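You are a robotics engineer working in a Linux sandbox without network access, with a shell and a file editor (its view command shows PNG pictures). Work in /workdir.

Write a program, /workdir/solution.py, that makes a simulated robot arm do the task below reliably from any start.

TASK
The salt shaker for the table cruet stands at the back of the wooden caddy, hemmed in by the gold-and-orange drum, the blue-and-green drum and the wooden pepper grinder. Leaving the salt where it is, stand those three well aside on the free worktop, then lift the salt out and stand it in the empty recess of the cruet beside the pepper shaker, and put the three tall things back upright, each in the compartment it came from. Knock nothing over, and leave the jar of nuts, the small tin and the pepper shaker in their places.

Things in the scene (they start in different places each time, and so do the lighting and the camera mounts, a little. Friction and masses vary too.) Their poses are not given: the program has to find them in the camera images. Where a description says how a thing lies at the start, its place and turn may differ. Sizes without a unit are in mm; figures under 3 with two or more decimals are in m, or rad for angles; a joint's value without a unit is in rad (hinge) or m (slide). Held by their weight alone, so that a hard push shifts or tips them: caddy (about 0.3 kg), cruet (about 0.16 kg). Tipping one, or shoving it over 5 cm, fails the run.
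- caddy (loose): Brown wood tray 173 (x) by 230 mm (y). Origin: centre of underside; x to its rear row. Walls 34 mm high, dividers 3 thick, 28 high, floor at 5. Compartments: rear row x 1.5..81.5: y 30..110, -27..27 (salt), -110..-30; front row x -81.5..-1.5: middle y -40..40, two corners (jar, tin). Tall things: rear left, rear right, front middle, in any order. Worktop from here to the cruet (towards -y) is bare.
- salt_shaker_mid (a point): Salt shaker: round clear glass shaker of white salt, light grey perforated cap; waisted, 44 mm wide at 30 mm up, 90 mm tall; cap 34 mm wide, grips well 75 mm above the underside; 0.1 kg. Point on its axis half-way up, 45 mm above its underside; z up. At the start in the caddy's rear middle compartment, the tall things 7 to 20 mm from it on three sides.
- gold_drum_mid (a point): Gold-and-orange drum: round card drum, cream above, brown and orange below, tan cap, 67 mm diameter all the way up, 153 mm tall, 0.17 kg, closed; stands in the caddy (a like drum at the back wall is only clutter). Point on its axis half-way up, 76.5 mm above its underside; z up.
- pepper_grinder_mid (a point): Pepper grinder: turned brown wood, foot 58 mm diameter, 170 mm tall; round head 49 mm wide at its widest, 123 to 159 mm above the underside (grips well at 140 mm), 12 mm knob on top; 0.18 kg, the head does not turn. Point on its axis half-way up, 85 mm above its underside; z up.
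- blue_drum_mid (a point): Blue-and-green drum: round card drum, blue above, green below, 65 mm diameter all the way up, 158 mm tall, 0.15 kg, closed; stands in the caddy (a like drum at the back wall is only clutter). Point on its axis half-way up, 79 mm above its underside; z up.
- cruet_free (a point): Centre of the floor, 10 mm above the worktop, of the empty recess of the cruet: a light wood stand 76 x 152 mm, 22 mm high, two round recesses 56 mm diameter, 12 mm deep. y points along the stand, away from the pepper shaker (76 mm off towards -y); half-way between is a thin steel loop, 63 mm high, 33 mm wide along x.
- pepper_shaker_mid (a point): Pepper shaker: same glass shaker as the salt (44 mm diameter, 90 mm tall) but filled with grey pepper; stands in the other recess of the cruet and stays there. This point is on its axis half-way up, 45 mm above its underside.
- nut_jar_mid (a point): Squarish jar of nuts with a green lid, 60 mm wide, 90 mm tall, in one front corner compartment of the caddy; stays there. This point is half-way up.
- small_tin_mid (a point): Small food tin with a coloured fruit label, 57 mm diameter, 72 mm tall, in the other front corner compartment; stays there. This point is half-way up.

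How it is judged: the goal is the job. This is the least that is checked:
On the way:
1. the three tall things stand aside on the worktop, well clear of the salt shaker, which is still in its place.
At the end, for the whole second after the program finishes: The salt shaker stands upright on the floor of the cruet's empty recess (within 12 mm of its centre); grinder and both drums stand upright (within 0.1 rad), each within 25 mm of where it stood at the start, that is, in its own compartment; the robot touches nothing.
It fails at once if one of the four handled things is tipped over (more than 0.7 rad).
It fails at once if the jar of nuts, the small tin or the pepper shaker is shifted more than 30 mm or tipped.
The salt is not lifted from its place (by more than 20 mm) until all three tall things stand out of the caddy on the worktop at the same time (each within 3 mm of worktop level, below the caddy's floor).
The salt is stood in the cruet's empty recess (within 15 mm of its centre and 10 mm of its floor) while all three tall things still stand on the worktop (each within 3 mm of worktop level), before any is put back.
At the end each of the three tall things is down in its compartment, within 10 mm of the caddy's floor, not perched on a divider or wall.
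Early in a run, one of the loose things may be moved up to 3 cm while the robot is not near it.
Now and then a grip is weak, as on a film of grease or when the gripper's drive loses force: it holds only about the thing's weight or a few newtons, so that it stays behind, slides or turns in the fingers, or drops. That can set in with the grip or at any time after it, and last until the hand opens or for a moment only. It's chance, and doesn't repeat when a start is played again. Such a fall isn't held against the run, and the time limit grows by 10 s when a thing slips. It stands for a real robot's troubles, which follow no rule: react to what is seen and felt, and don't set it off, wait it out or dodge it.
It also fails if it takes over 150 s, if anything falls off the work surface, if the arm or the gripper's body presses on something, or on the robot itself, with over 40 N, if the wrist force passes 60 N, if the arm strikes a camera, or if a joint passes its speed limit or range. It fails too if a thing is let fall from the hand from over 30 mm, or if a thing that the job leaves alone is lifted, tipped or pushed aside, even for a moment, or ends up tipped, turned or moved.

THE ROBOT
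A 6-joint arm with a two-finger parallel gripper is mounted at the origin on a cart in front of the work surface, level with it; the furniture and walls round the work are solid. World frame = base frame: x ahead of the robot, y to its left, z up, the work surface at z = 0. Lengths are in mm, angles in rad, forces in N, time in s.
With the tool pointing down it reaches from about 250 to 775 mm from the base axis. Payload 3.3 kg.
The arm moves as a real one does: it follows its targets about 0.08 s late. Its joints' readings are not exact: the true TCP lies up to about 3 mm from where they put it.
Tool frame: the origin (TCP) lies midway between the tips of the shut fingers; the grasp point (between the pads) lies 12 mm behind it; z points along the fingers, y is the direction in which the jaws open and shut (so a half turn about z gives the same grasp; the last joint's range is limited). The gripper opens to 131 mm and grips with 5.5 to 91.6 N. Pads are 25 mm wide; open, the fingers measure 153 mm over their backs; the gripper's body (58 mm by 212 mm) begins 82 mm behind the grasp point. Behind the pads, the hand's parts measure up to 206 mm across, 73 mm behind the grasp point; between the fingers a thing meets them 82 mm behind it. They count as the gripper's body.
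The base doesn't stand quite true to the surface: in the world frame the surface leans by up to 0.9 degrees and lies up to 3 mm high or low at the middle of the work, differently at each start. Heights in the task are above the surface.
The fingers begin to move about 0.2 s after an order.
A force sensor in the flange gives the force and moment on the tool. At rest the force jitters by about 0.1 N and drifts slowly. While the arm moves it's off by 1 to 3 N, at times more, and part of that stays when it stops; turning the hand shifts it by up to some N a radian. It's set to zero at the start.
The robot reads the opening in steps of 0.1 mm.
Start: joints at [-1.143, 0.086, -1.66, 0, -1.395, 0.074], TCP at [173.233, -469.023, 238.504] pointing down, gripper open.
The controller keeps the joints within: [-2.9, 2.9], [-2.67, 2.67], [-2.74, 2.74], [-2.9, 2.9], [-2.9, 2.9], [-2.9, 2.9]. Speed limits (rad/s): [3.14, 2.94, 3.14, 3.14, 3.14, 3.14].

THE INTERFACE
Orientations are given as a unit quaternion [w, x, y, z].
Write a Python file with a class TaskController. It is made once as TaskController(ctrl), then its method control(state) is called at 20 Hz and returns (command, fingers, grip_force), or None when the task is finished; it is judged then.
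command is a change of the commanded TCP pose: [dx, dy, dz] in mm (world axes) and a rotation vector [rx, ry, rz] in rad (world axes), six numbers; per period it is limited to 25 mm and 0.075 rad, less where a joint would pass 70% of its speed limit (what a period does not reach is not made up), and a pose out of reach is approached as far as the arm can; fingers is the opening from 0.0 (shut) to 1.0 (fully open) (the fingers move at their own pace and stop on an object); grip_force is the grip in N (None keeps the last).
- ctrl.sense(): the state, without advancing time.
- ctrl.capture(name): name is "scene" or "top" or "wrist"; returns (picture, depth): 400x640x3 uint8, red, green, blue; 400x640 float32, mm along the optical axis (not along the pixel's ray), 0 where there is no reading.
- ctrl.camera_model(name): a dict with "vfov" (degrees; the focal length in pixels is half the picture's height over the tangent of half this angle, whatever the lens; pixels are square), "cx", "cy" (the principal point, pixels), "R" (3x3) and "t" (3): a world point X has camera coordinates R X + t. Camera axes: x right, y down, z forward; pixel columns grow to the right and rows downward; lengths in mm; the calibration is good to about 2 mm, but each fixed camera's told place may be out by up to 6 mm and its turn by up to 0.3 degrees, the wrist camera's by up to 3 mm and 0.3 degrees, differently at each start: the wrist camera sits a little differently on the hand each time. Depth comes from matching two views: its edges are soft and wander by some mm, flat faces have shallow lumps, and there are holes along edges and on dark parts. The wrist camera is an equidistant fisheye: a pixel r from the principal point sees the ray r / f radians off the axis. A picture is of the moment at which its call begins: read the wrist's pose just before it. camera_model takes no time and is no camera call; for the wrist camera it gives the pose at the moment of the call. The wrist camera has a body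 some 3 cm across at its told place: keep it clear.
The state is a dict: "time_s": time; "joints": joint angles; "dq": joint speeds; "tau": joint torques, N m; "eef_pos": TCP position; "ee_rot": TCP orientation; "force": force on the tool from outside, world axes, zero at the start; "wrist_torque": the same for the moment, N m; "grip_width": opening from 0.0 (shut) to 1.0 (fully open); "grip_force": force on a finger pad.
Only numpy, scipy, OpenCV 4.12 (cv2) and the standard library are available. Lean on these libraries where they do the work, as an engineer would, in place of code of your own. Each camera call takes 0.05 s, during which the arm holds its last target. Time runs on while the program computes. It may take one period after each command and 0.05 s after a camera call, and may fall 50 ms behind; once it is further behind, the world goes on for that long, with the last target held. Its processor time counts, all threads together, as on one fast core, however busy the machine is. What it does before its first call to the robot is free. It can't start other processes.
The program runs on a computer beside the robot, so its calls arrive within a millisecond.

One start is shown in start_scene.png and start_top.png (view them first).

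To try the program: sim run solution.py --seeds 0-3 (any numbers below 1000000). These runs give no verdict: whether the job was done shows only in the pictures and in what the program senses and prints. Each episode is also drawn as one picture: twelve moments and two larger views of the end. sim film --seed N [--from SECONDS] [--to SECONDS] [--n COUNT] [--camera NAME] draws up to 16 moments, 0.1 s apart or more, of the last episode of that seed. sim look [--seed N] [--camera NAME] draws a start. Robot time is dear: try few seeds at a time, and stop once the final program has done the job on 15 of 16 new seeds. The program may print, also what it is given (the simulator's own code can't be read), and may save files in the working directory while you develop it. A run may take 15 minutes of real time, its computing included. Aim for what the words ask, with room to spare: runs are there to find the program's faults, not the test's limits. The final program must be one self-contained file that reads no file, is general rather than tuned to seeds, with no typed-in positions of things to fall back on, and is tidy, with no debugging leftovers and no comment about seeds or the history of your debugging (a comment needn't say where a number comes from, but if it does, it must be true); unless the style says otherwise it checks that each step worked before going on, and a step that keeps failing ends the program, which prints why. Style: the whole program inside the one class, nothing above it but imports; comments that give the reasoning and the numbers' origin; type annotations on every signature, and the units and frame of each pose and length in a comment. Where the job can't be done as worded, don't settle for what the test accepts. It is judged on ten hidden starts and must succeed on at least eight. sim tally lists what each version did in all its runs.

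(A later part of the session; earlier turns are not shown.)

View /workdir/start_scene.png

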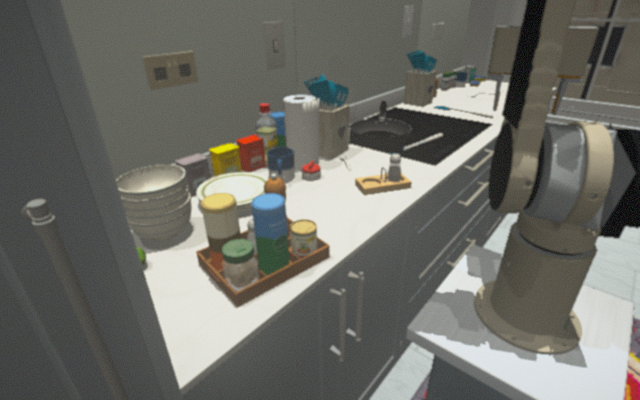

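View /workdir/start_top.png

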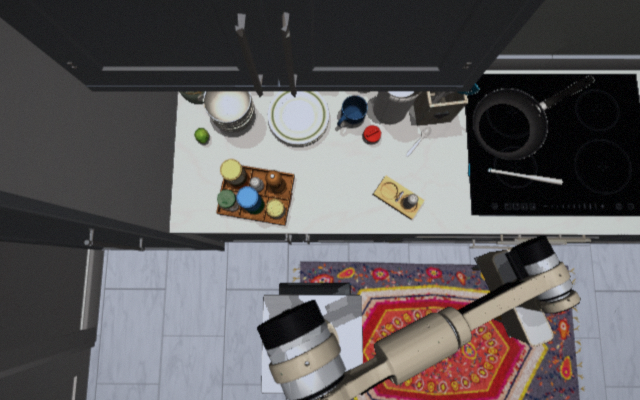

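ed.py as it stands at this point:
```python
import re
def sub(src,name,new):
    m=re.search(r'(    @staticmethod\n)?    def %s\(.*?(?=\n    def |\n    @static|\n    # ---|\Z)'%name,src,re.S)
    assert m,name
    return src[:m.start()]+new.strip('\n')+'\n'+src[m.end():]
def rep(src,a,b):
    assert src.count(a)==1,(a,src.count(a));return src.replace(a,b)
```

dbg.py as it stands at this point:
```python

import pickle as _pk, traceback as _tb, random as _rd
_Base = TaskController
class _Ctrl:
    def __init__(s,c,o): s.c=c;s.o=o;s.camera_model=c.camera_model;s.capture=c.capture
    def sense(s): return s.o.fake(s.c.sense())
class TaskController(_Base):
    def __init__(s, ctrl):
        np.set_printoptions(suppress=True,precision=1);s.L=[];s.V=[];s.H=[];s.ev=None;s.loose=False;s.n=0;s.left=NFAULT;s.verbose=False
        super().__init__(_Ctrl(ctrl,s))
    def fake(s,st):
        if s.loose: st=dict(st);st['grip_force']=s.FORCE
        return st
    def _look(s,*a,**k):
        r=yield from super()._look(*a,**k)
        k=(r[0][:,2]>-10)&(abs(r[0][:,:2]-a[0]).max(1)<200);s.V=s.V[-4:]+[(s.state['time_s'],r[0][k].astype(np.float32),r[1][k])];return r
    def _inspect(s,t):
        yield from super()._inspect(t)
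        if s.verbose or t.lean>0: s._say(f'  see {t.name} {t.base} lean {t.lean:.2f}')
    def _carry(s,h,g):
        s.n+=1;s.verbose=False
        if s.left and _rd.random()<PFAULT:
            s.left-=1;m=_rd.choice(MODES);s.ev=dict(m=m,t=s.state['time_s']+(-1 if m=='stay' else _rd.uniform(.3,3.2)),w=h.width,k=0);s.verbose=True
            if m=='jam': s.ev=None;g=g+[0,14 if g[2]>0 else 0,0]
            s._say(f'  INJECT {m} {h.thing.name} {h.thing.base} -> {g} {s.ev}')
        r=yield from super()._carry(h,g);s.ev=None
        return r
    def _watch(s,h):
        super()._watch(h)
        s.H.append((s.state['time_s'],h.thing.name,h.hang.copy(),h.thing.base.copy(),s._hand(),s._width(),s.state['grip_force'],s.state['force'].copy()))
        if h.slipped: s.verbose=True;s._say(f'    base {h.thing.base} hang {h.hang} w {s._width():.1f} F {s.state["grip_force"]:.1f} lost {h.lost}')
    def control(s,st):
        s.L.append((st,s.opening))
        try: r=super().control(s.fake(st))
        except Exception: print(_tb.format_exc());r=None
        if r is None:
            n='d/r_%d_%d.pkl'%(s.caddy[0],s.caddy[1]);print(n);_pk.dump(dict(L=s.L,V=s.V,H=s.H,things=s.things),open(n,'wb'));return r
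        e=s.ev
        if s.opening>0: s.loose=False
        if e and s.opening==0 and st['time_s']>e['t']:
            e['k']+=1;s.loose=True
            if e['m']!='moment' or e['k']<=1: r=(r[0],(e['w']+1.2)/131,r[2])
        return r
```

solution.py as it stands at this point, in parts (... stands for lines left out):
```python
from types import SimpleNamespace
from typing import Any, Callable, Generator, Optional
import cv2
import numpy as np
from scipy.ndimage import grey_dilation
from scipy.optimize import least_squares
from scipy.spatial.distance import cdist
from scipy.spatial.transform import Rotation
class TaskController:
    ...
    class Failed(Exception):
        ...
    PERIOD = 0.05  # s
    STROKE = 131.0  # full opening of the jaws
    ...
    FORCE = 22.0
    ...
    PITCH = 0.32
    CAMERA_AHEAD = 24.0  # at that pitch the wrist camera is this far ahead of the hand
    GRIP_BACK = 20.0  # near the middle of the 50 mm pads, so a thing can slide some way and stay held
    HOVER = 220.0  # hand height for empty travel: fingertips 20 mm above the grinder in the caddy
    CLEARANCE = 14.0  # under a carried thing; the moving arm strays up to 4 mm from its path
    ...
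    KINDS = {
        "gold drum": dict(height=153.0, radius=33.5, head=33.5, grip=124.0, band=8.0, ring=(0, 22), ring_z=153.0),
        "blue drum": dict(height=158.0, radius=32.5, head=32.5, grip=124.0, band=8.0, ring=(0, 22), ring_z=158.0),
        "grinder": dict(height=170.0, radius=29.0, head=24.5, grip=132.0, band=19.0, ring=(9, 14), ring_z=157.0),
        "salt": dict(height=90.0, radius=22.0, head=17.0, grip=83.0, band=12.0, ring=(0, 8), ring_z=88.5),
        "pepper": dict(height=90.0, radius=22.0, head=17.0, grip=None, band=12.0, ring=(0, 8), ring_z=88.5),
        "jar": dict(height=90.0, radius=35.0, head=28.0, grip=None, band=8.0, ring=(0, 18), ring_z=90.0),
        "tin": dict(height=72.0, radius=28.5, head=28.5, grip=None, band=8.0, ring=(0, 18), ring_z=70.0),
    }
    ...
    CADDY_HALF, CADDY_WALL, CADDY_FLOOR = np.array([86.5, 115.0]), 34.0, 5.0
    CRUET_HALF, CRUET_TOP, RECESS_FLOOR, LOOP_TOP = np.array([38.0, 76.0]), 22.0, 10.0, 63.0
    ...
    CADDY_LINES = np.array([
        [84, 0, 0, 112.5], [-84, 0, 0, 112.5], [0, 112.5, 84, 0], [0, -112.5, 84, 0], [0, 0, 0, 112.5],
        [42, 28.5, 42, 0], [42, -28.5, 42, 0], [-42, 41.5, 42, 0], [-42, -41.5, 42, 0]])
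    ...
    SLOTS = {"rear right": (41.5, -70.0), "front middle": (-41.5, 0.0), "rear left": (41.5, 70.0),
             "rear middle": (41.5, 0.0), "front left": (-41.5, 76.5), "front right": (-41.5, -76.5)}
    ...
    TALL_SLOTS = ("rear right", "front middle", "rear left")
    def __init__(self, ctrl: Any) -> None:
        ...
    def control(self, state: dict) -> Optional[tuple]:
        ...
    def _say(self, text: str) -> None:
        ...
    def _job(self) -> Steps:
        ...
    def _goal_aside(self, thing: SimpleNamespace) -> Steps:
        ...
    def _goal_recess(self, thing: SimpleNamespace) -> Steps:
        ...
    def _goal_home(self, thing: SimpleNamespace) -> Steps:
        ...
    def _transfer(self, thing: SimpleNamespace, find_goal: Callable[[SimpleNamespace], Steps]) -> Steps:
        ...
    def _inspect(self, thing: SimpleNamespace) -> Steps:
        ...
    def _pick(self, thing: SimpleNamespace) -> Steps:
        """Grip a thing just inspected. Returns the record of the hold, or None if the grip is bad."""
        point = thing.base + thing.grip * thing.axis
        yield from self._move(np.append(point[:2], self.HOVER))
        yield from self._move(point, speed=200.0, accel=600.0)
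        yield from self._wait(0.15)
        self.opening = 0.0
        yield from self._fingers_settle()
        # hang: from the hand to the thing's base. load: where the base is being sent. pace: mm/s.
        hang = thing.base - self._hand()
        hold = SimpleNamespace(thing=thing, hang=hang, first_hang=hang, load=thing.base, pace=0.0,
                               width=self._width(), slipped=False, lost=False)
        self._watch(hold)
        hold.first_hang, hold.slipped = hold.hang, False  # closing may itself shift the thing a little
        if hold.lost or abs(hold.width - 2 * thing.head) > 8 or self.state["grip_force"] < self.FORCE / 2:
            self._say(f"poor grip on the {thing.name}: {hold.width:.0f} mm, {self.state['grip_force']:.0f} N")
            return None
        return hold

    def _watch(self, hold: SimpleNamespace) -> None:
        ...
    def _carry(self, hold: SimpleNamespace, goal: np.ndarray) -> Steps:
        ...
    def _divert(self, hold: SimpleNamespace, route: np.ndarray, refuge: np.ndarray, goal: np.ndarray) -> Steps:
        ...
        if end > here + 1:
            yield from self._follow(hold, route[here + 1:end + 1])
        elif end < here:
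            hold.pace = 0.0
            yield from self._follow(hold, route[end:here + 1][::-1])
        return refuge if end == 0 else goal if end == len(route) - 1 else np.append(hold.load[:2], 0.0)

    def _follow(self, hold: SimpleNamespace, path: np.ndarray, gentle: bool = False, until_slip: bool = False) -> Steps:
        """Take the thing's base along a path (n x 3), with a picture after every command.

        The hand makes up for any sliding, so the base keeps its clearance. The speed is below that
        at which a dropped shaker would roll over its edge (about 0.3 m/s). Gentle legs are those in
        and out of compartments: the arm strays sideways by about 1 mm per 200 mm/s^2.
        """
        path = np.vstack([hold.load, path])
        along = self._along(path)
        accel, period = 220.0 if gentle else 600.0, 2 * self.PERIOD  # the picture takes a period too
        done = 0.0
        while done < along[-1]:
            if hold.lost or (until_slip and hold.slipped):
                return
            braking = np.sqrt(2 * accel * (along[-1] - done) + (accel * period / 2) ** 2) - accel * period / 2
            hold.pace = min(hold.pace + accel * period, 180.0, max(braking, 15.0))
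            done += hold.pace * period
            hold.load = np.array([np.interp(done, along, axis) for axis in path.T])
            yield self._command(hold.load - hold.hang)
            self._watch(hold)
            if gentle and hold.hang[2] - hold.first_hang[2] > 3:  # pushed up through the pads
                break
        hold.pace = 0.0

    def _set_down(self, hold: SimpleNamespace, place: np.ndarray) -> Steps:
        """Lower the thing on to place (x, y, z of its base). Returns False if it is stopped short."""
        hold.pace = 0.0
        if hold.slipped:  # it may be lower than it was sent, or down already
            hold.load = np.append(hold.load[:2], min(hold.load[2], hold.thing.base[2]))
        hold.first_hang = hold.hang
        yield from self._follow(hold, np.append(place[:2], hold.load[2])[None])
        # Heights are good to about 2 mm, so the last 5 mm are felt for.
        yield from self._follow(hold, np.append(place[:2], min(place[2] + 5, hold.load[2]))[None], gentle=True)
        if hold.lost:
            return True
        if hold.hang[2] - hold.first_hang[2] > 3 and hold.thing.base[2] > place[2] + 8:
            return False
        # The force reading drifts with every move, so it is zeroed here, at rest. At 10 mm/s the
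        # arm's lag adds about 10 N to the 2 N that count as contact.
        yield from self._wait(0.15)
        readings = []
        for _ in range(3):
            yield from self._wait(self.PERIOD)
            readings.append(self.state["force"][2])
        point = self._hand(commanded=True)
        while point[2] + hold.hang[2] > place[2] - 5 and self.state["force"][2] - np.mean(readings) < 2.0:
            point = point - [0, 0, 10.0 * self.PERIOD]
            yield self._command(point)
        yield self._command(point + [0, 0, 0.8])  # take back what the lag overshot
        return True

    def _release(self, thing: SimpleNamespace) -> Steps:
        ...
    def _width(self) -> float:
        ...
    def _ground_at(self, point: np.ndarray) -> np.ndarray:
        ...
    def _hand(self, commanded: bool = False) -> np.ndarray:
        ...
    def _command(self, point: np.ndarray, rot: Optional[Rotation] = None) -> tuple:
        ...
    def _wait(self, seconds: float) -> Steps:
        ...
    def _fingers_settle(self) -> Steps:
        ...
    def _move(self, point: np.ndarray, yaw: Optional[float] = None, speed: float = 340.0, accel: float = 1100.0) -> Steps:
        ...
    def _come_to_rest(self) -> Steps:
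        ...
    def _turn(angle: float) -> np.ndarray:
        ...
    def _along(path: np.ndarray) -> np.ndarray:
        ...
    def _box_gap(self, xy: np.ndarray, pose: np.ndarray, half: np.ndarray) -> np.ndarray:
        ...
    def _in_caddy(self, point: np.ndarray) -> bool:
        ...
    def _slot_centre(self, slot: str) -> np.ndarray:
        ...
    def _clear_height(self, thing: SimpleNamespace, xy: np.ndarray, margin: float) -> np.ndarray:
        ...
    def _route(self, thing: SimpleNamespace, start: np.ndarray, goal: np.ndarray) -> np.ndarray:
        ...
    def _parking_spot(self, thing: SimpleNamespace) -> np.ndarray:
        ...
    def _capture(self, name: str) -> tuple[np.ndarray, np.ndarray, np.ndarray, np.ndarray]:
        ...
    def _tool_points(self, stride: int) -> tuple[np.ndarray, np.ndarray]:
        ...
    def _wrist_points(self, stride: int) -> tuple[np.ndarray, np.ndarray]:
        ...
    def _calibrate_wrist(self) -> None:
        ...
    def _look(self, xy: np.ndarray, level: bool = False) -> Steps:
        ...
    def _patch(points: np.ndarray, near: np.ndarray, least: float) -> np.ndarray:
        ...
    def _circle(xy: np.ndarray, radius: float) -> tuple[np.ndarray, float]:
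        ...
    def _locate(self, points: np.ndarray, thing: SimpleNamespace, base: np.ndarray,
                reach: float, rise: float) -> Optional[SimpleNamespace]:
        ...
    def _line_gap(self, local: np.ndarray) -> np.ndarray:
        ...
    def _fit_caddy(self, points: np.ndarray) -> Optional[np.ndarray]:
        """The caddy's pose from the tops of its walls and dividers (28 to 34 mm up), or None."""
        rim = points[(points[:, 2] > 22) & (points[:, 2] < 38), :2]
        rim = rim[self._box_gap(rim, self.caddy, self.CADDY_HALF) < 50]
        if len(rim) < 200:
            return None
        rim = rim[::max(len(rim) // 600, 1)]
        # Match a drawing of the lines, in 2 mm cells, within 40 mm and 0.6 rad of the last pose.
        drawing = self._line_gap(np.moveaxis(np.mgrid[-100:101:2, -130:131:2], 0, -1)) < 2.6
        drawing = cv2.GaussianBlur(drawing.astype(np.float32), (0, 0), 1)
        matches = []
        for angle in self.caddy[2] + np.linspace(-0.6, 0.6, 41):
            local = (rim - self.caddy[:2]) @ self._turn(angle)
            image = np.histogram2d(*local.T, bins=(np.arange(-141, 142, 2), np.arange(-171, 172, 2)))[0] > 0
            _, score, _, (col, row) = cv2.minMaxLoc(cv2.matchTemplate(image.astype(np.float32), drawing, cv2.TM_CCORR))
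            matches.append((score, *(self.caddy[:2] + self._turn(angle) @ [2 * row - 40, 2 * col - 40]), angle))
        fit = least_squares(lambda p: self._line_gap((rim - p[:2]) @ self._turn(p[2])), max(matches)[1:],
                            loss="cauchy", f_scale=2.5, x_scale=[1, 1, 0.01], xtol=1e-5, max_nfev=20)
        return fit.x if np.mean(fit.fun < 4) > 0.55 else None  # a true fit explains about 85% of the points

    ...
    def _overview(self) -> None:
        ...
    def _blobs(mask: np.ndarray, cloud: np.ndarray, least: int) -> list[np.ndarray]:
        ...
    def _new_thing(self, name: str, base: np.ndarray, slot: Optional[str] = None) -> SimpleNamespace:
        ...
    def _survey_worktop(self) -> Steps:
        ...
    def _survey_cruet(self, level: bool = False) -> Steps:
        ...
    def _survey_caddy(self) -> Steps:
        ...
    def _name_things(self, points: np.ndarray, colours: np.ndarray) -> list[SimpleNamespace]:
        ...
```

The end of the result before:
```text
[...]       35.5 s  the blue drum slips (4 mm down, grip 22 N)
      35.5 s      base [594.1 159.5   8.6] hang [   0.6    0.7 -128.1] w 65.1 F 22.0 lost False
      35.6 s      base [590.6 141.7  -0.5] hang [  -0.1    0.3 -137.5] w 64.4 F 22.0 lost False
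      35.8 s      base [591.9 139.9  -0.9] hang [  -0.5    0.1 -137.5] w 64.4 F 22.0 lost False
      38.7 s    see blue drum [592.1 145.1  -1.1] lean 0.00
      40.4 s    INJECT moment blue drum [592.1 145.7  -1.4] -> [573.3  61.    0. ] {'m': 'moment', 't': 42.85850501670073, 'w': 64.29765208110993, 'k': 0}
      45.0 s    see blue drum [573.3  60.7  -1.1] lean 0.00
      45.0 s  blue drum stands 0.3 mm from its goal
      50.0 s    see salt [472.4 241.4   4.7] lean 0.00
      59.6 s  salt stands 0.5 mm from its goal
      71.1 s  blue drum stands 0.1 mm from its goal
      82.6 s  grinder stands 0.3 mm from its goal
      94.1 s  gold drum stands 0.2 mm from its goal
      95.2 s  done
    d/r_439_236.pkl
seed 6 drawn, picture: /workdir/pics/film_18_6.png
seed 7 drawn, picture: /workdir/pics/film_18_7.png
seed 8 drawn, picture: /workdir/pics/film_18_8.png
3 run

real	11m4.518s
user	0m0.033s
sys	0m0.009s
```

```bash
cd /workdir; python3 - <<'E'
s=open('dbg.py').read()
s=s.replace("s.camera_model=c.camera_model;s.capture=c.capture","s.camera_model=c.camera_model;s.tc=0;s.nc=0;s.t0=_tm.time()\n    def capture(s,n):\n        t=_tm.time();r=s.c.capture(n);s.tc+=_tm.time()-t;s.nc+=1;s.last=r;return r")
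s=s.replace("import pickle as _pk,","import time as _tm, pickle as _pk,")
s=s.replace("print(n);","print(n,'wall',_tm.time()-s.ctrl.t0,'captures',s.ctrl.nc,s.ctrl.tc);")
s=s.replace("    def _watch(s,h):","""    def _locate(s,p,t,b,re,ri):
        r=super()._locate(p,t,b,re,ri)
        if r is None:
            s._say(f'  UNSEEN {t.name} {re}');_pk.dump((p.astype(np.float32),t,b,re,ri,s.things,s.ctrl.last),open('d/u_%d_%d.pkl'%(s.caddy[0],s.state['time_s']*10),'wb'))
        return r
    def _watch(s,h):""")
open('dbg.py','w').write(s)
E
. mk.sh; mk 4 0.9 "['jam']"; sed -i "s/if m=='jam': s.ev=None;g=g+\[0,14 if g\[2\]>0 else 0,0\]/if m=='jam':\n                s.ev=None\n                if g[2]>0 and s.n%2: g=g+[0,14,0]\n                else: s.left+=1;m='none'/" dbg.py;  mk 2 1 "['jam']"; time sim run dev.py --seeds 6 | cut -c1-170; uptime
```

```text
seed 6: ran (120.0 s, 0.4 s of it while the program computed)
  peaks (forces smoothed over 0.04 s; joint_speed as a share of its limit): {'wrist_N': 40.61, 'joint_speed': 0.45}
  printed:
       8.0 s    INJECT none grinder [534.8 157.1   5.2] -> [ 542.6 -239.4    0. ] None
      14.3 s    see grinder [ 541.8 -240.4   -0.3] lean 0.00
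      14.3 s  grinder stands 1.3 mm from its goal
      18.4 s    see blue drum [451.6 215.5   4.8] lean 0.00
      20.0 s    INJECT none blue drum [452.5 215.5   5. ] -> [ 574.6 -127.6    0. ] None
      26.8 s    see blue drum [ 574.6 -128.4   -0.4] lean 0.00
      26.8 s  blue drum stands 0.8 mm from its goal
      31.7 s    see gold drum [528.6 285.6   5. ] lean 0.00
      33.3 s    INJECT none gold drum [529.5 286.2   5.4] -> [574.6   0.4   0. ] None
      39.4 s    see gold drum [573.8  -0.7  -0.4] lean 0.00
      39.4 s  gold drum stands 1.4 mm from its goal
      44.4 s    see salt [524.8 220.7   5.1] lean 0.00
      46.2 s    INJECT none salt [525.9 220.5   5.2] -> [ 445.  -327.1   10. ] None
      54.0 s    see salt [ 445.1 -326.5    9.3] lean 0.00
      54.0 s  salt stands 0.7 mm from its goal
      57.8 s    see gold drum [574.   -0.5  -0.4] lean 0.00
      59.4 s    INJECT jam gold drum [574.9  -0.1  -0.2] -> [527.9 303.6   5. ] None
      62.5 s  the gold drum slips (-6 mm down, grip 22 N)
      62.5 s      base [528.4 304.2  34.3] hang [  -1.5   -0.3 -118.4] w 66.1 F 21.9 lost False
      62.5 s  the gold drum meets something above its place; taking it back
      62.6 s      base [534.9 306.4  34. ] hang [  -0.5   -0.  -112.3] w 66.1 F 21.9 lost False
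      62.7 s      base [534.2 306.   33.9] hang [  -0.2    0.  -107.8] w 66.1 F 21.9 lost False
      62.8 s      base [533.8 305.8  33.9] hang [  -0.2   -0.1 -107.4] w 66.1 F 21.9 lost False
      62.9 s      base [530.6 304.3  34.1] hang [  -0.2   -0.  -107.5] w 65.9 F 21.9 lost False
      63.0 s      base [527.1 298.9  40.5] hang [   0.2    0.1 -107.5] w 65.9 F 21.9 lost False
      63.1 s      base [532.7 284.7  47.3] hang [   0.4    0.1 -107.5] w 65.9 F 21.9 lost False
      63.2 s      base [534.2 265.3  47.4] hang [   0.4    0.2 -107.5] w 65.9 F 21.9 lost False
      63.3 s      base [536.4 246.4  46.6] hang [   0.6    0.2 -107.5] w 65.9 F 21.9 lost False
      63.4 s      base [539.  228.5  46.6] hang [   0.7    0.2 -107.5] w 65.9 F 21.9 lost False
      63.5 s      base [541.8 210.6  46.7] hang [   0.7    0.2 -107.5] w 65.9 F 21.9 lost False
      63.6 s      base [544.4 192.9  46.7] hang [   0.7    0.2 -107.5] w 65.9 F 21.9 lost False
      63.7 s      base [547.6 175.3  46.9] hang [   0.8    0.2 -107.5] w 65.9 F 21.9 lost False
      63.8 s      base [550.3 157.8  47.1] hang [   0.6    0.2 -107.5] w 65.9 F 21.9 lost False
      63.9 s      base [554.1 140.1  47.3] hang [   0.6    0.2 -107.5] w 65.9 F 21.9 lost False
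      64.0 s      base [557.3 122.2  47.4] hang [   0.6    0.2 -107.5] w 65.9 F 21.9 lost False
      64.1 s      base [559.1 104.1  46.6] hang [   0.5    0.1 -107.5] w 65.9 F 21.9 lost False
      64.2 s      base [561.1  86.1  45.7] hang [   0.7    0.1 -107.5] w 65.9 F 21.9 lost False
      64.3 s      base [563.3  68.6  46.8] hang [   0.7    0.2 -107.5] w 65.9 F 21.9 lost False
      64.4 s      base [564.6  53.1  42.1] hang [   0.6    0.2 -107.5] w 65.9 F 21.9 lost False
      64.5 s      base [569.4  39.9  32.7] hang [   0.6    0.1 -107.6] w 65.9 F 21.9 lost False
      64.6 s      base [571.2  26.8  19.9] hang [   0.7    0.1 -107.5] w 65.9 F 21.9 lost False
      64.7 s      base [570.6  12.7  12.2] hang [   0.9    0.1 -107.5] w 65.9 F 21.9 lost False
      64.8 s      base [572.1   2.6  12. ] hang [   0.8    0.1 -107.5] w 65.9 F 21.9 lost False
      64.9 s      base [574.5  -0.9  14. ] hang [   0.7    0.1 -107.5] w 65.9 F 21.9 lost False
      65.0 s      base [574.8  -0.6  11.8] hang [   0.7    0.  -107.5] w 65.9 F 21.9 lost False
      65.1 s      base [576.7  -0.9   8.9] hang [   0.7   -0.1 -107.6] w 65.9 F 21.9 lost False
      68.0 s    see gold drum [571.4  -0.4  -0.3] lean 0.00
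      71.0 s    see gold drum [571.9  -0.3  -0.3] lean 0.00
      72.6 s    INJECT none gold drum [572.6  -0.5  -0.3] -> [527.9 289.7   5. ] None
      78.6 s    see gold drum [527.3 289.8   5. ] lean 0.00
      78.6 s  gold drum stands 0.7 mm from its goal
      81.5 s    see blue drum [ 574.3 -128.5   -0.4] lean 0.00
      83.1 s    INJECT jam blue drum [ 574.4 -128.9   -0.6] -> [448.6 229.9   5. ] None
      87.5 s  the blue drum slips (-6 mm down, grip 22 N)
      87.5 s      base [448.5 230.9  27.6] hang [  -3.4    0.3 -118.6] w 64.2 F 21.9 lost False
      87.5 s  the blue drum meets something above its place; taking it back
      87.6 s      base [448.7 232.6  27.7] hang [  -4.8    0.4 -113.7] w 64.3 F 21.9 lost False
      87.7 s      base [449.4 232.9  27.7] hang [  -5.6    0.5 -110.3] w 64.3 F 21.9 lost False
      87.8 s      base [448.7 232.5  27.7] hang [  -6.6    0.6 -109.8] w 64.3 F 21.9 lost False
      87.9 s      base [445.5 231.5  28.7] hang [  -7.1    0.8 -109.9] w 64.3 F 21.9 lost False
      88.0 s      base [442.9 228.8  41.7] hang [  -7.8    0.6 -109.7] w 64.3 F 21.9 lost False
      88.1 s      base [445.3 229.7  62. ] hang [  -8.2    0.4 -109.8] w 64.3 F 21.9 lost False
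      88.2 s      base [447.2 230.4  81. ] hang [  -8.2    0.4 -109.8] w 64.3 F 21.9 lost False
      88.3 s      base [449.2 230.8  98.7] hang [  -7.9    0.6 -109.8] w 64.3 F 21.9 lost False
      88.4 s      base [459.3 226.2 109.2] hang [  -7.9    0.8 -109.8] w 64.3 F 21.9 lost False
      88.5 s      base [471.7 214.2 107.6] hang [  -8.     0.7 -109.8] w 64.3 F 21.9 lost False
      88.6 s      base [483.3 205.7  96.5] hang [  -8.2    0.8 -109.8] w 64.3 F 21.9 lost False
      88.7 s      base [494.8 197.3  84. ] hang [  -7.9    1.  -109.9] w 64.3 F 21.9 lost False
      88.8 s      base [503.3 186.3  71.3] hang [  -8.     0.7 -109.8] w 64.3 F 21.9 lost False
      88.9 s      base [510.9 176.   59.1] hang [  -8.3    0.7 -109.8] w 64.3 F 21.9 lost False
      89.0 s      base [518.9 164.8  48.7] hang [  -8.4    0.9 -109.8] w 64.3 F 21.9 lost False
      89.1 s      base [523.9 147.7  44. ] hang [  -8.9    0.8 -109.6] w 64.3 F 21.9 lost False
      89.2 s      base [533.4 132.1  44.7] hang [  -8.8    0.9 -109.7] w 64.3 F 21.9 lost False
      89.3 s      base [540.5 115.4  45.3] hang [  -8.8    1.1 -109.8] w 64.3 F 21.9 lost False
      89.4 s      base [545.3  98.   45.3] hang [  -8.8    1.1 -109.8] w 64.3 F 21.9 lost False
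      89.5 s      base [548.6  80.1  45.3] hang [  -8.9    1.  -109.7] w 64.3 F 21.9 lost False
      89.6 s      base [551.7  62.2  45.1] hang [  -8.8    0.8 -109.7] w 64.3 F 21.9 lost False
      89.7 s      base [556.5  47.4  41.9] hang [  -8.7    0.8 -109.8] w 64.3 F 21.9 lost False
      89.8 s      base [559.1  34.5  31.4] hang [  -8.4    0.9 -109.9] w 64.3 F 21.9 lost False
      89.9 s      base [558.4  21.2  18.1] hang [  -8.1    1.  -109.9] w 64.3 F 21.9 lost False
      90.0 s      base [556.2   4.   12.6] hang [  -8.5    0.9 -109.7] w 64.3 F 21.9 lost False
      90.1 s      base [555.5 -13.4  11.5] hang [  -8.6    1.2 -109.7] w 64.3 F 21.9 lost False
      90.2 s      base [556.3 -32.2  11.4] hang [  -8.6    1.  -109.8] w 64.3 F 21.9 lost False
      90.3 s      base [558.2 -50.1  11.7] hang [  -8.4    1.  -109.8] w 64.3 F 21.9 lost False
      90.4 s      base [559.  -68.1  11.8] hang [  -8.3    1.  -109.8] w 64.3 F 21.9 lost False
      90.5 s      base [560.6 -85.9  11.9] hang [  -8.3    1.  -109.8] w 64.3 F 21.9 lost False
      90.6 s      base [ 563.5 -103.4   12. ] hang [  -8.3    1.  -109.8] w 64.3 F 21.9 lost False
      90.7 s      base [ 568.2 -119.2   11.9] hang [  -8.3    0.7 -109.9] w 64.3 F 21.9 lost False
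      90.8 s      base [ 572.2 -127.5   12.4] hang [  -8.4    0.7 -109.8] w 64.3 F 21.9 lost False
      90.9 s      base [ 574.1 -129.1   12.8] hang [  -8.4    0.9 -109.8] w 64.3 F 21.9 lost False
      91.0 s      base [ 573.7 -128.2   11.3] hang [  -8.5    1.2 -109.8] w 64.3 F 21.9 lost False
      91.1 s      base [ 576.4 -129.1    8.7] hang [  -8.1    1.2 -109.9] w 64.3 F 21.9 lost False
      93.9 s    see blue drum [ 571.8 -127.4   -0.5] lean 0.00
      97.4 s    see blue drum [ 571.6 -127.7   -0.5] lean 0.00
     105.6 s  blue drum stands 1.0 mm from its goal
     117.2 s  grinder stands 0.6 mm from its goal
     118.5 s  done
    d/r_490_219.pkl wall 377.1179325580597 captures 449 294.02903056144714
seed 6 drawn, picture: /workdir/pics/film_19_6.png
1 run
 08:35:58 up 45 min,  0 users,  load average: 1.41, 1.83, 2.27

real	6m24.327s
user	0m0.033s
sys	0m0.006s
```

```bash
cd /workdir; python3 - <<'E'
import pickle,numpy as np
np.set_printoptions(suppress=True,precision=2,linewidth=150)
D=pickle.load(open('d/r_490_217.pkl','rb'))
for h in D['H']:
    if 20.7<h[0]<21.4: print(*h)
E
cat > e2.py <<'E'
from ed import *
s=open('solution.py').read()
s=rep(s,"width=self._width(), slipped=False, lost=False)","width=self._width(), unseen=0, slipped=False, lost=False)")
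s=sub(s,'_watch','''
    def _grip_feels_sound(self, hold: SimpleNamespace) -> bool:
        """A sound grip keeps its width to 0.2 mm and its force to 1 N."""
        return abs(self._width() - hold.width) < 2.5 and self.state["grip_force"] > self.FORCE / 2

    def _watch(self, hold: SimpleNamespace) -> None:
        """Measure how the thing hangs in the hand, and note whether it has slipped or is gone."""
        thing = hold.thing
        points, _ = self._wrist_points(2)
        hand = self._hand()
        # The search window lies mostly below the last sighting, as that is the way things slide.
        seen = self._locate(points, thing, hand + hold.hang - [0, 0, 15], 14.0, 30.0)
        hold.unseen = hold.unseen + 1 if seen is None else 0
        if seen is not None:
            # The sideways reading jitters by 0.5 mm and goes into the commands, so it is smoothed.
            hold.hang = hold.hang + (seen.base - hand - hold.hang) * [0.5, 0.5, 1.0]
        thing.base = hand + hold.hang
        # The hand opens once the thing is taken for lost, so the camera's word alone is not enough.
        sound = self._grip_feels_sound(hold)
        between_pads = (np.hypot(*(points[:, :2] - hand[:2]).T) < thing.head - 3) & (points[:, 2] > hand[2] - 19)
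        hold.lost = bool(self._width() < hold.width - 14 or (not sound and between_pads.sum() < 10))
        # Held well, it keeps its hang to 0.3 mm in height and 2 mm sideways.
        slide = hold.hang - hold.first_hang
        if not hold.slipped and (not sound or hold.unseen > 1 or abs(slide[2]) > 3 or np.hypot(*slide[:2]) > 6):
            hold.slipped = True
            self._say(f"the {thing.name} slips ({-slide[2]:.0f} mm down, grip {self.state['grip_force']:.0f} N)")
''')
s=sub(s,'_follow','''
    def _follow(self, hold: SimpleNamespace, path: np.ndarray, gentle: bool = False, until_slip: bool = False) -> Steps:
        """Take the thing's base along a path (n x 3). Returns False if it is stopped from below.

        The hand makes up for any sliding, so the base keeps its clearance. The speed is below that
        at which a dropped shaker would roll over its edge (about 0.3 m/s). Gentle legs are those in
        and out of compartments: the arm strays sideways by about 1 mm per 200 mm/s^2.
        """
        path = np.vstack([hold.load, path])
        along, accel = self._along(path), 220.0 if gentle else 600.0
        lowering = gentle and path[-1, 2] < path[0, 2] - 1
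        done, tick, free_force = 0.0, 0, self.state["force"][2]
        while done < along[-1]:
            if hold.lost or (until_slip and hold.slipped):
                return True
            # A picture follows every fourth command, or every command once the thing slips. The arm
            # waits a period for it, which the commands on either side make up.
            period = self.PERIOD * (2.0 if hold.slipped else 1.5 if tick % 4 in (0, 3) else 1.0)
            braking = np.sqrt(2 * accel * (along[-1] - done) + (accel * period / 2) ** 2) - accel * period / 2
            hold.pace = min(hold.pace + accel * period, 180.0, max(braking, 15.0))
            done += hold.pace * period
            hold.load = np.array([np.interp(done, along, axis) for axis in path.T])
            yield self._command(hold.load - hold.hang)
            tick += 1
            pressed = lowering and self.state["force"][2] - free_force > 12  # moving alone gives up to 6 N
            if tick % 4 == 0 or pressed or hold.slipped or not self._grip_feels_sound(hold):
                self._watch(hold)
            if pressed or (lowering and hold.hang[2] - hold.first_hang[2] > 3):  # or pushed up through the pads
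                hold.load, hold.pace = hold.thing.base, 0.0
                return False
        hold.pace = 0.0
        return True
''')
s=rep(s,'''        yield from self._follow(hold, np.append(place[:2], min(place[2] + 5, hold.load[2]))[None], gentle=True)
        if hold.lost:
            return True
        if hold.hang[2] - hold.first_hang[2] > 3 and hold.thing.base[2] > place[2] + 8:
            return False
''','''        free = yield from self._follow(hold, np.append(place[:2], min(place[2] + 5, hold.load[2]))[None], gentle=True)
        if hold.lost or not free:
            yield self._command(hold.load - hold.hang)  # stop pressing
            return hold.lost or hold.load[2] < place[2] + 8
''')
s=rep(s,'''        if hold.slipped:  # it may be lower than it was sent, or down already
            hold.load = np.append(hold.load[:2], min(hold.load[2], hold.thing.base[2]))
''','''        if hold.slipped:  # it may be lower than it was sent, or down already
            hold.load = np.append(hold.load[:2], min(hold.load[2], hold.thing.base[2]))
''')
s=rep(s,"self.CADDY_HALF) < 50]\n        if len(rim)","self.CADDY_HALF) < 60]\n        if len(rim)")
s=rep(s,"within 40 mm and 0.6","within 50 mm and 0.6")
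s=rep(s,"np.arange(-141, 142, 2), np.arange(-171, 172, 2)","np.arange(-151, 152, 2), np.arange(-181, 182, 2)")
s=rep(s,"[2 * row - 40, 2 * col - 40]","[2 * row - 50, 2 * col - 50]")
open('solution.py','w').write(s)
d=open('dbg.py').read()
d=d.replace("if s.loose: st=","if s.loose and not s.gone: st=").replace("s.n=0;","s.n=0;s.gone=False;")
d=d.replace("        if h.slipped: s.verbose=True;s._say(","        s.gone=h.unseen>0 or h.hang[2]<-h.thing.height-20\n        if h.slipped and not h.lost: s.k=getattr(s,'k',0)+1\n        if not h.slipped: s.k=0\n        if h.slipped and (s.k<5 or h.lost): s.verbose=True;s._say(")
d=d.replace("    def _carry(s,h,g):","""    def _release(s,t):
        yield from super()._release(t)
        if SHIFT and s.n==1:
            a=_rd.uniform(0,6.3);v=30*np.array([np.cos(a),np.sin(a),0]);s._say(f'  SHIFT model {v}')
            for o in s.things.values():
                if s._in_caddy(o.base) or o.name=='pepper': o.base=o.base+v
            s.caddy=s.caddy+v;s.cruet=s.cruet+v;s.recess=s.recess+v[:2]
    def _carry(s,h,g):""")
d=d.replace("_rd.uniform(.3,3.2)","_rd.uniform(.5,3.0)")
open('dbg.py','w').write(d)
E
python3 e2.py; sed -i 's/MODES=\$3/MODES=$3;SHIFT=$4/' mk.sh; . mk.sh;  mk 3 0.7 "['drop']" 1; time sim run dev.py --seeds 9-12 | cut -c1-170
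```

```text
20.7667 blue drum [   0.52    0.43 -124.52] [451.71 216.05  51.61] [451.42 215.61 176.13] 64.1718249733191 21.990757308002458 [-2.62 -0.59 -1.68]
20.8667 blue drum [   0.58    0.37 -124.52] [452.32 216.32  64.36] [451.66 216.05 188.88] 64.1718249733191 21.990881452521762 [-2.6  -1.1  -1.37]
20.9667 blue drum [   0.46    0.45 -124.53] [451.96 216.92  74.42] [451.68 216.34 198.95] 64.1718249733191 21.990996757163543 [-3.3   0.51 -1.36]
21.0667 blue drum [   0.46    0.45 -124.53] [451.96 216.92  74.42] [451.43 216.36 206.29] 64.1718249733191 21.99133847313874 [-2.48 -0.62 -2.21]
21.1667 blue drum [   0.63    0.3  -124.5 ] [452.33 216.4   86.49] [451.46 216.33 211.  ] 64.1718249733191 21.98903051308207 [-1.47  0.69  1.58]
21.2667 blue drum [   0.7     0.25 -124.54] [450.38 216.91  79.7 ] [449.57 216.73 204.24] 64.1718249733191 21.991194180635034 [-3.18  0.74 -2.87]
21.3667 blue drum [   0.71    0.21 -124.54] [448.27 215.35  74.25] [447.53 215.21 198.78] 64.1718249733191 21.991661588843385 [-3.48 -0.98 -1.44]
seed 9: ran (93.49 s, 0.44 s of it while the program computed)
  peaks (forces smoothed over 0.04 s; joint_speed as a share of its limit): {'wrist_N': 11.24, 'joint_speed': 0.57}
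  printed:
       7.5 s    INJECT drop gold drum [509.6  82.1   5.2] -> [ 534.6 -159.6    0. ] {'m': 'drop', 't': 9.28253658271311, 'w': 66.18505869797225, 'k': 0}
       9.6 s  the gold drum slips (14 mm down, grip 22 N)
       9.6 s      base [524.2 -90.    2.3] hang [  -1.9    0.2 -138.1] w 67.3 F 22.0 lost False
      11.9 s    SHIFT model [ 5.  29.6  0. ]
      13.1 s    see gold drum [ 522.8 -107.8   -0.2] lean 0.00
      14.7 s    INJECT drop gold drum [ 523.2 -108.     0.1] -> [ 534.6 -159.6    0. ] {'m': 'drop', 't': 16.53565589467151, 'w': 66.18505869797225, 'k': 0}
      19.4 s    see gold drum [ 533.7 -159.2   -0.2] lean 0.00
      19.4 s  gold drum stands 1.0 mm from its goal
      25.1 s    see blue drum [432.9 148.2   5.1] lean 0.00
      26.8 s    INJECT drop blue drum [433.5 148.5   5.5] -> [566.6 -47.4   0. ] {'m': 'drop', 't': 29.472368800111443, 'w': 64.1718249733191, 'k': 0}
      29.9 s  the blue drum slips (19 mm down, grip 22 N)
      29.9 s      base [557.4 -42.9   1. ] hang [  -6.4    0.4 -144.2] w 65.3 F 22.0 lost False
      29.9 s      base [557.1 -47.    0.7] hang [  -9.5    0.5 -139.8] w 65.4 F 22.0 lost False
      33.3 s    see blue drum [553.7 -43.7  -0.2] lean 0.00
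      33.3 s  blue drum stands 13.5 mm from its goal
      37.9 s    see grinder [514.4 211.2   5.3] lean 0.00
      45.7 s  grinder stands 1.7 mm from its goal
      58.9 s  salt stands 1.2 mm from its goal
      69.7 s  grinder stands 1.4 mm from its goal
      80.5 s  blue drum stands 0.4 mm from its goal
      90.8 s  gold drum stands 0.5 mm from its goal
      92.1 s  done
    d/r_470_145.pkl wall 320.5597412586212 captures 133 237.00031924247742
seed 10: ran (31.31 s, 0.26 s of it while the program computed)
  peaks (forces smoothed over 0.04 s; joint_speed as a share of its limit): {'wrist_N': 7.07, 'joint_speed': 0.42}
  printed:
       7.7 s    INJECT drop gold drum [501.6  84.    4.1] -> [575.7 -54.1   0. ] {'m': 'drop', 't': 10.163875738597195, 'w': 66.05923159018144, 'k': 0}
      13.0 s    SHIFT model [-29.5  -5.4   0. ]
      13.4 s    see gold drum [574.9 -52.8  -1. ] lean 0.00
      13.4 s  gold drum stands 1.6 mm from its goal
      18.6 s    see grinder [434.  161.7   4.5] lean 0.00
      26.9 s  grinder stands 0.5 mm from its goal
      29.9 s  stopped: there is no room on the worktop for the blue drum
    d/r_469_153.pkl wall 73.54411578178406 captures 42 41.88120150566101
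seed 11: ran (90.41 s, 0.46 s of it while the program computed)
  peaks (forces smoothed over 0.04 s; joint_speed as a share of its limit): {'wrist_N': 12.75, 'joint_speed': 0.59}
  printed:
       7.7 s    INJECT drop blue drum [460.1 120.6   6.4] -> [546.7 -88.2   0. ] {'m': 'drop', 't': 10.15852237491913, 'w': 64.1718249733191, 'k': 0}
      13.3 s    SHIFT model [-16.9  24.8   0. ]
      13.6 s    see blue drum [546.8 -87.9   0.4] lean 0.00
      13.6 s  blue drum stands 0.3 mm from its goal
      19.0 s    see gold drum [395.3 199.6   5.8] lean 0.00
      20.6 s    INJECT drop gold drum [396.1 199.5   6.5] -> [578.7  23.5   0. ] {'m': 'drop', 't': 21.57760526345457, 'w': 66.05923159018144, 'k': 0}
      22.0 s    UNSEEN gold drum 14.0
      22.1 s    UNSEEN gold drum 14.0
      22.1 s  the gold drum slips (0 mm down, grip 0 N)
      22.1 s      base [390.4 181.6  94.6] hang [   1.6   -0.1 -123.9] w 67.2 F 0.0 lost True
      24.1 s    see gold drum [392.6 198.5   5.8] lean 0.00
      25.6 s    INJECT drop gold drum [393.8 198.4   6.5] -> [578.7  23.5   0. ] {'m': 'drop', 't': 28.549822223572587, 'w': 65.68175026680896, 'k': 0}
      28.9 s  the gold drum slips (13 mm down, grip 22 N)
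      28.9 s      base [580.5  24.2   1.1] hang [   1.1    0.2 -137.5] w 66.7 F 22.0 lost False
      29.0 s      base [580.1  24.4   1.1] hang [   0.8    0.2 -134.2] w 66.8 F 22.0 lost False
      32.6 s    see gold drum [577.4  24.    0.4] lean 0.00
      32.6 s  gold drum stands 1.5 mm from its goal
      37.2 s    see grinder [486.4 246.5   6.1] lean 0.00
      44.5 s  grinder stands 1.6 mm from its goal
      57.4 s  salt stands 0.5 mm from its goal
      67.9 s  grinder stands 0.9 mm from its goal
      78.2 s  gold drum stands 1.1 mm from its goal
      87.9 s  blue drum stands 0.7 mm from its goal
      88.9 s  done
    d/r_431_191.pkl wall 265.2790985107422 captures 132 181.2259247303009
seed 12: ran (44.86 s, 0.26 s of it while the program computed)
  peaks (forces smoothed over 0.04 s; joint_speed as a share of its limit): {'wrist_N': 4.44, 'joint_speed': 0.39}
  printed:
       7.9 s    INJECT drop blue drum [468.7 164.1   6.7] -> [ 430.3 -101.3    0. ] {'m': 'drop', 't': 10.649717207673286, 'w': 64.04599786552828, 'k': 0}
      13.7 s    SHIFT model [-29.5   5.4   0. ]
      14.1 s    see blue drum [ 431.2 -100.6    0.5] lean 0.00
      14.1 s  blue drum stands 1.1 mm from its goal
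      19.2 s    see grinder [399.6 241.6   6.2] lean 0.00
      20.7 s    INJECT drop grinder [400.2 241.4   7. ] -> [574.3  43.4   0. ] {'m': 'drop', 't': 23.257180960510073, 'w': 47.562646744930625, 'k': 0}
      23.6 s  the grinder slips (5 mm down, grip 22 N)
      23.6 s      base [558.4  63.6  18.2] hang [   1.6   -0.3 -136.5] w 48.7 F 22.0 lost False
      23.7 s      base [563.3  54.    1.9] hang [  -0.3   -0.1 -143.6] w 48.7 F 22.0 lost False
      23.8 s      base [564.5  53.6   2.1] hang [  -1.3    0.1 -144.7] w 48.8 F 22.0 lost False
      23.9 s      base [566.   54.5   2. ] hang [  -2.3    0.2 -148.2] w 48.8 F 22.0 lost False
      27.0 s    see grinder [564.   61.3   1.1] lean 0.00
      32.4 s  grinder stands 1.4 mm from its goal
      38.5 s    INJECT drop gold drum [489.  295.6   7. ] -> [414.3  27.3   0. ] {'m': 'drop', 't': 39.51251117430806, 'w': 65.93340448239061, 'k': 0}
      40.1 s  the gold drum slips (13 mm down, grip 22 N)
      40.1 s      base [528.1 225.2  35.7] hang [  -1.     4.4 -136.6] w 67.2 F 22.0 lost False
      40.2 s      base [526.5 208.5  35. ] hang [  -1.     4.7 -138.2] w 67.2 F 22.0 lost False
      40.3 s      base [527.2 207.7  35.1] hang [  -1.8    4.1 -147.5] w 67.2 F 22.0 lost False
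      40.4 s      base [529.8 214.9  37.3] hang [  -2.5   -1.3 -152.7] w 67.2 F 22.0 lost False
      40.8 s    UNSEEN gold drum 14.0
      40.9 s    UNSEEN gold drum 14.0
      41.0 s    UNSEEN gold drum 14.0
      41.0 s      base [492.6 298.6  49.7] hang [   5.1  -22.1 -163.3] w 67.2 F 0.0 lost True
      42.5 s    UNSEEN gold drum 45.0
      42.8 s    UNSEEN gold drum 160.0
      43.2 s    UNSEEN gold drum 160.0
      43.5 s    UNSEEN gold drum 160.0
      43.5 s  stopped: the gold drum is not seen standing; it may have toppled
    d/r_437_233.pkl wall 106.43900036811829 captures 70 62.992053747177124
seed 9 drawn, picture: /workdir/pics/film_23_9.png
seed 10 drawn, picture: /workdir/pics/film_23_10.png
seed 11 drawn, picture: /workdir/pics/film_23_11.png
seed 12 drawn, picture: /workdir/pics/film_23_12.png
4 run

real	5m34.513s
user	0m0.032s
sys	0m0.004s
```

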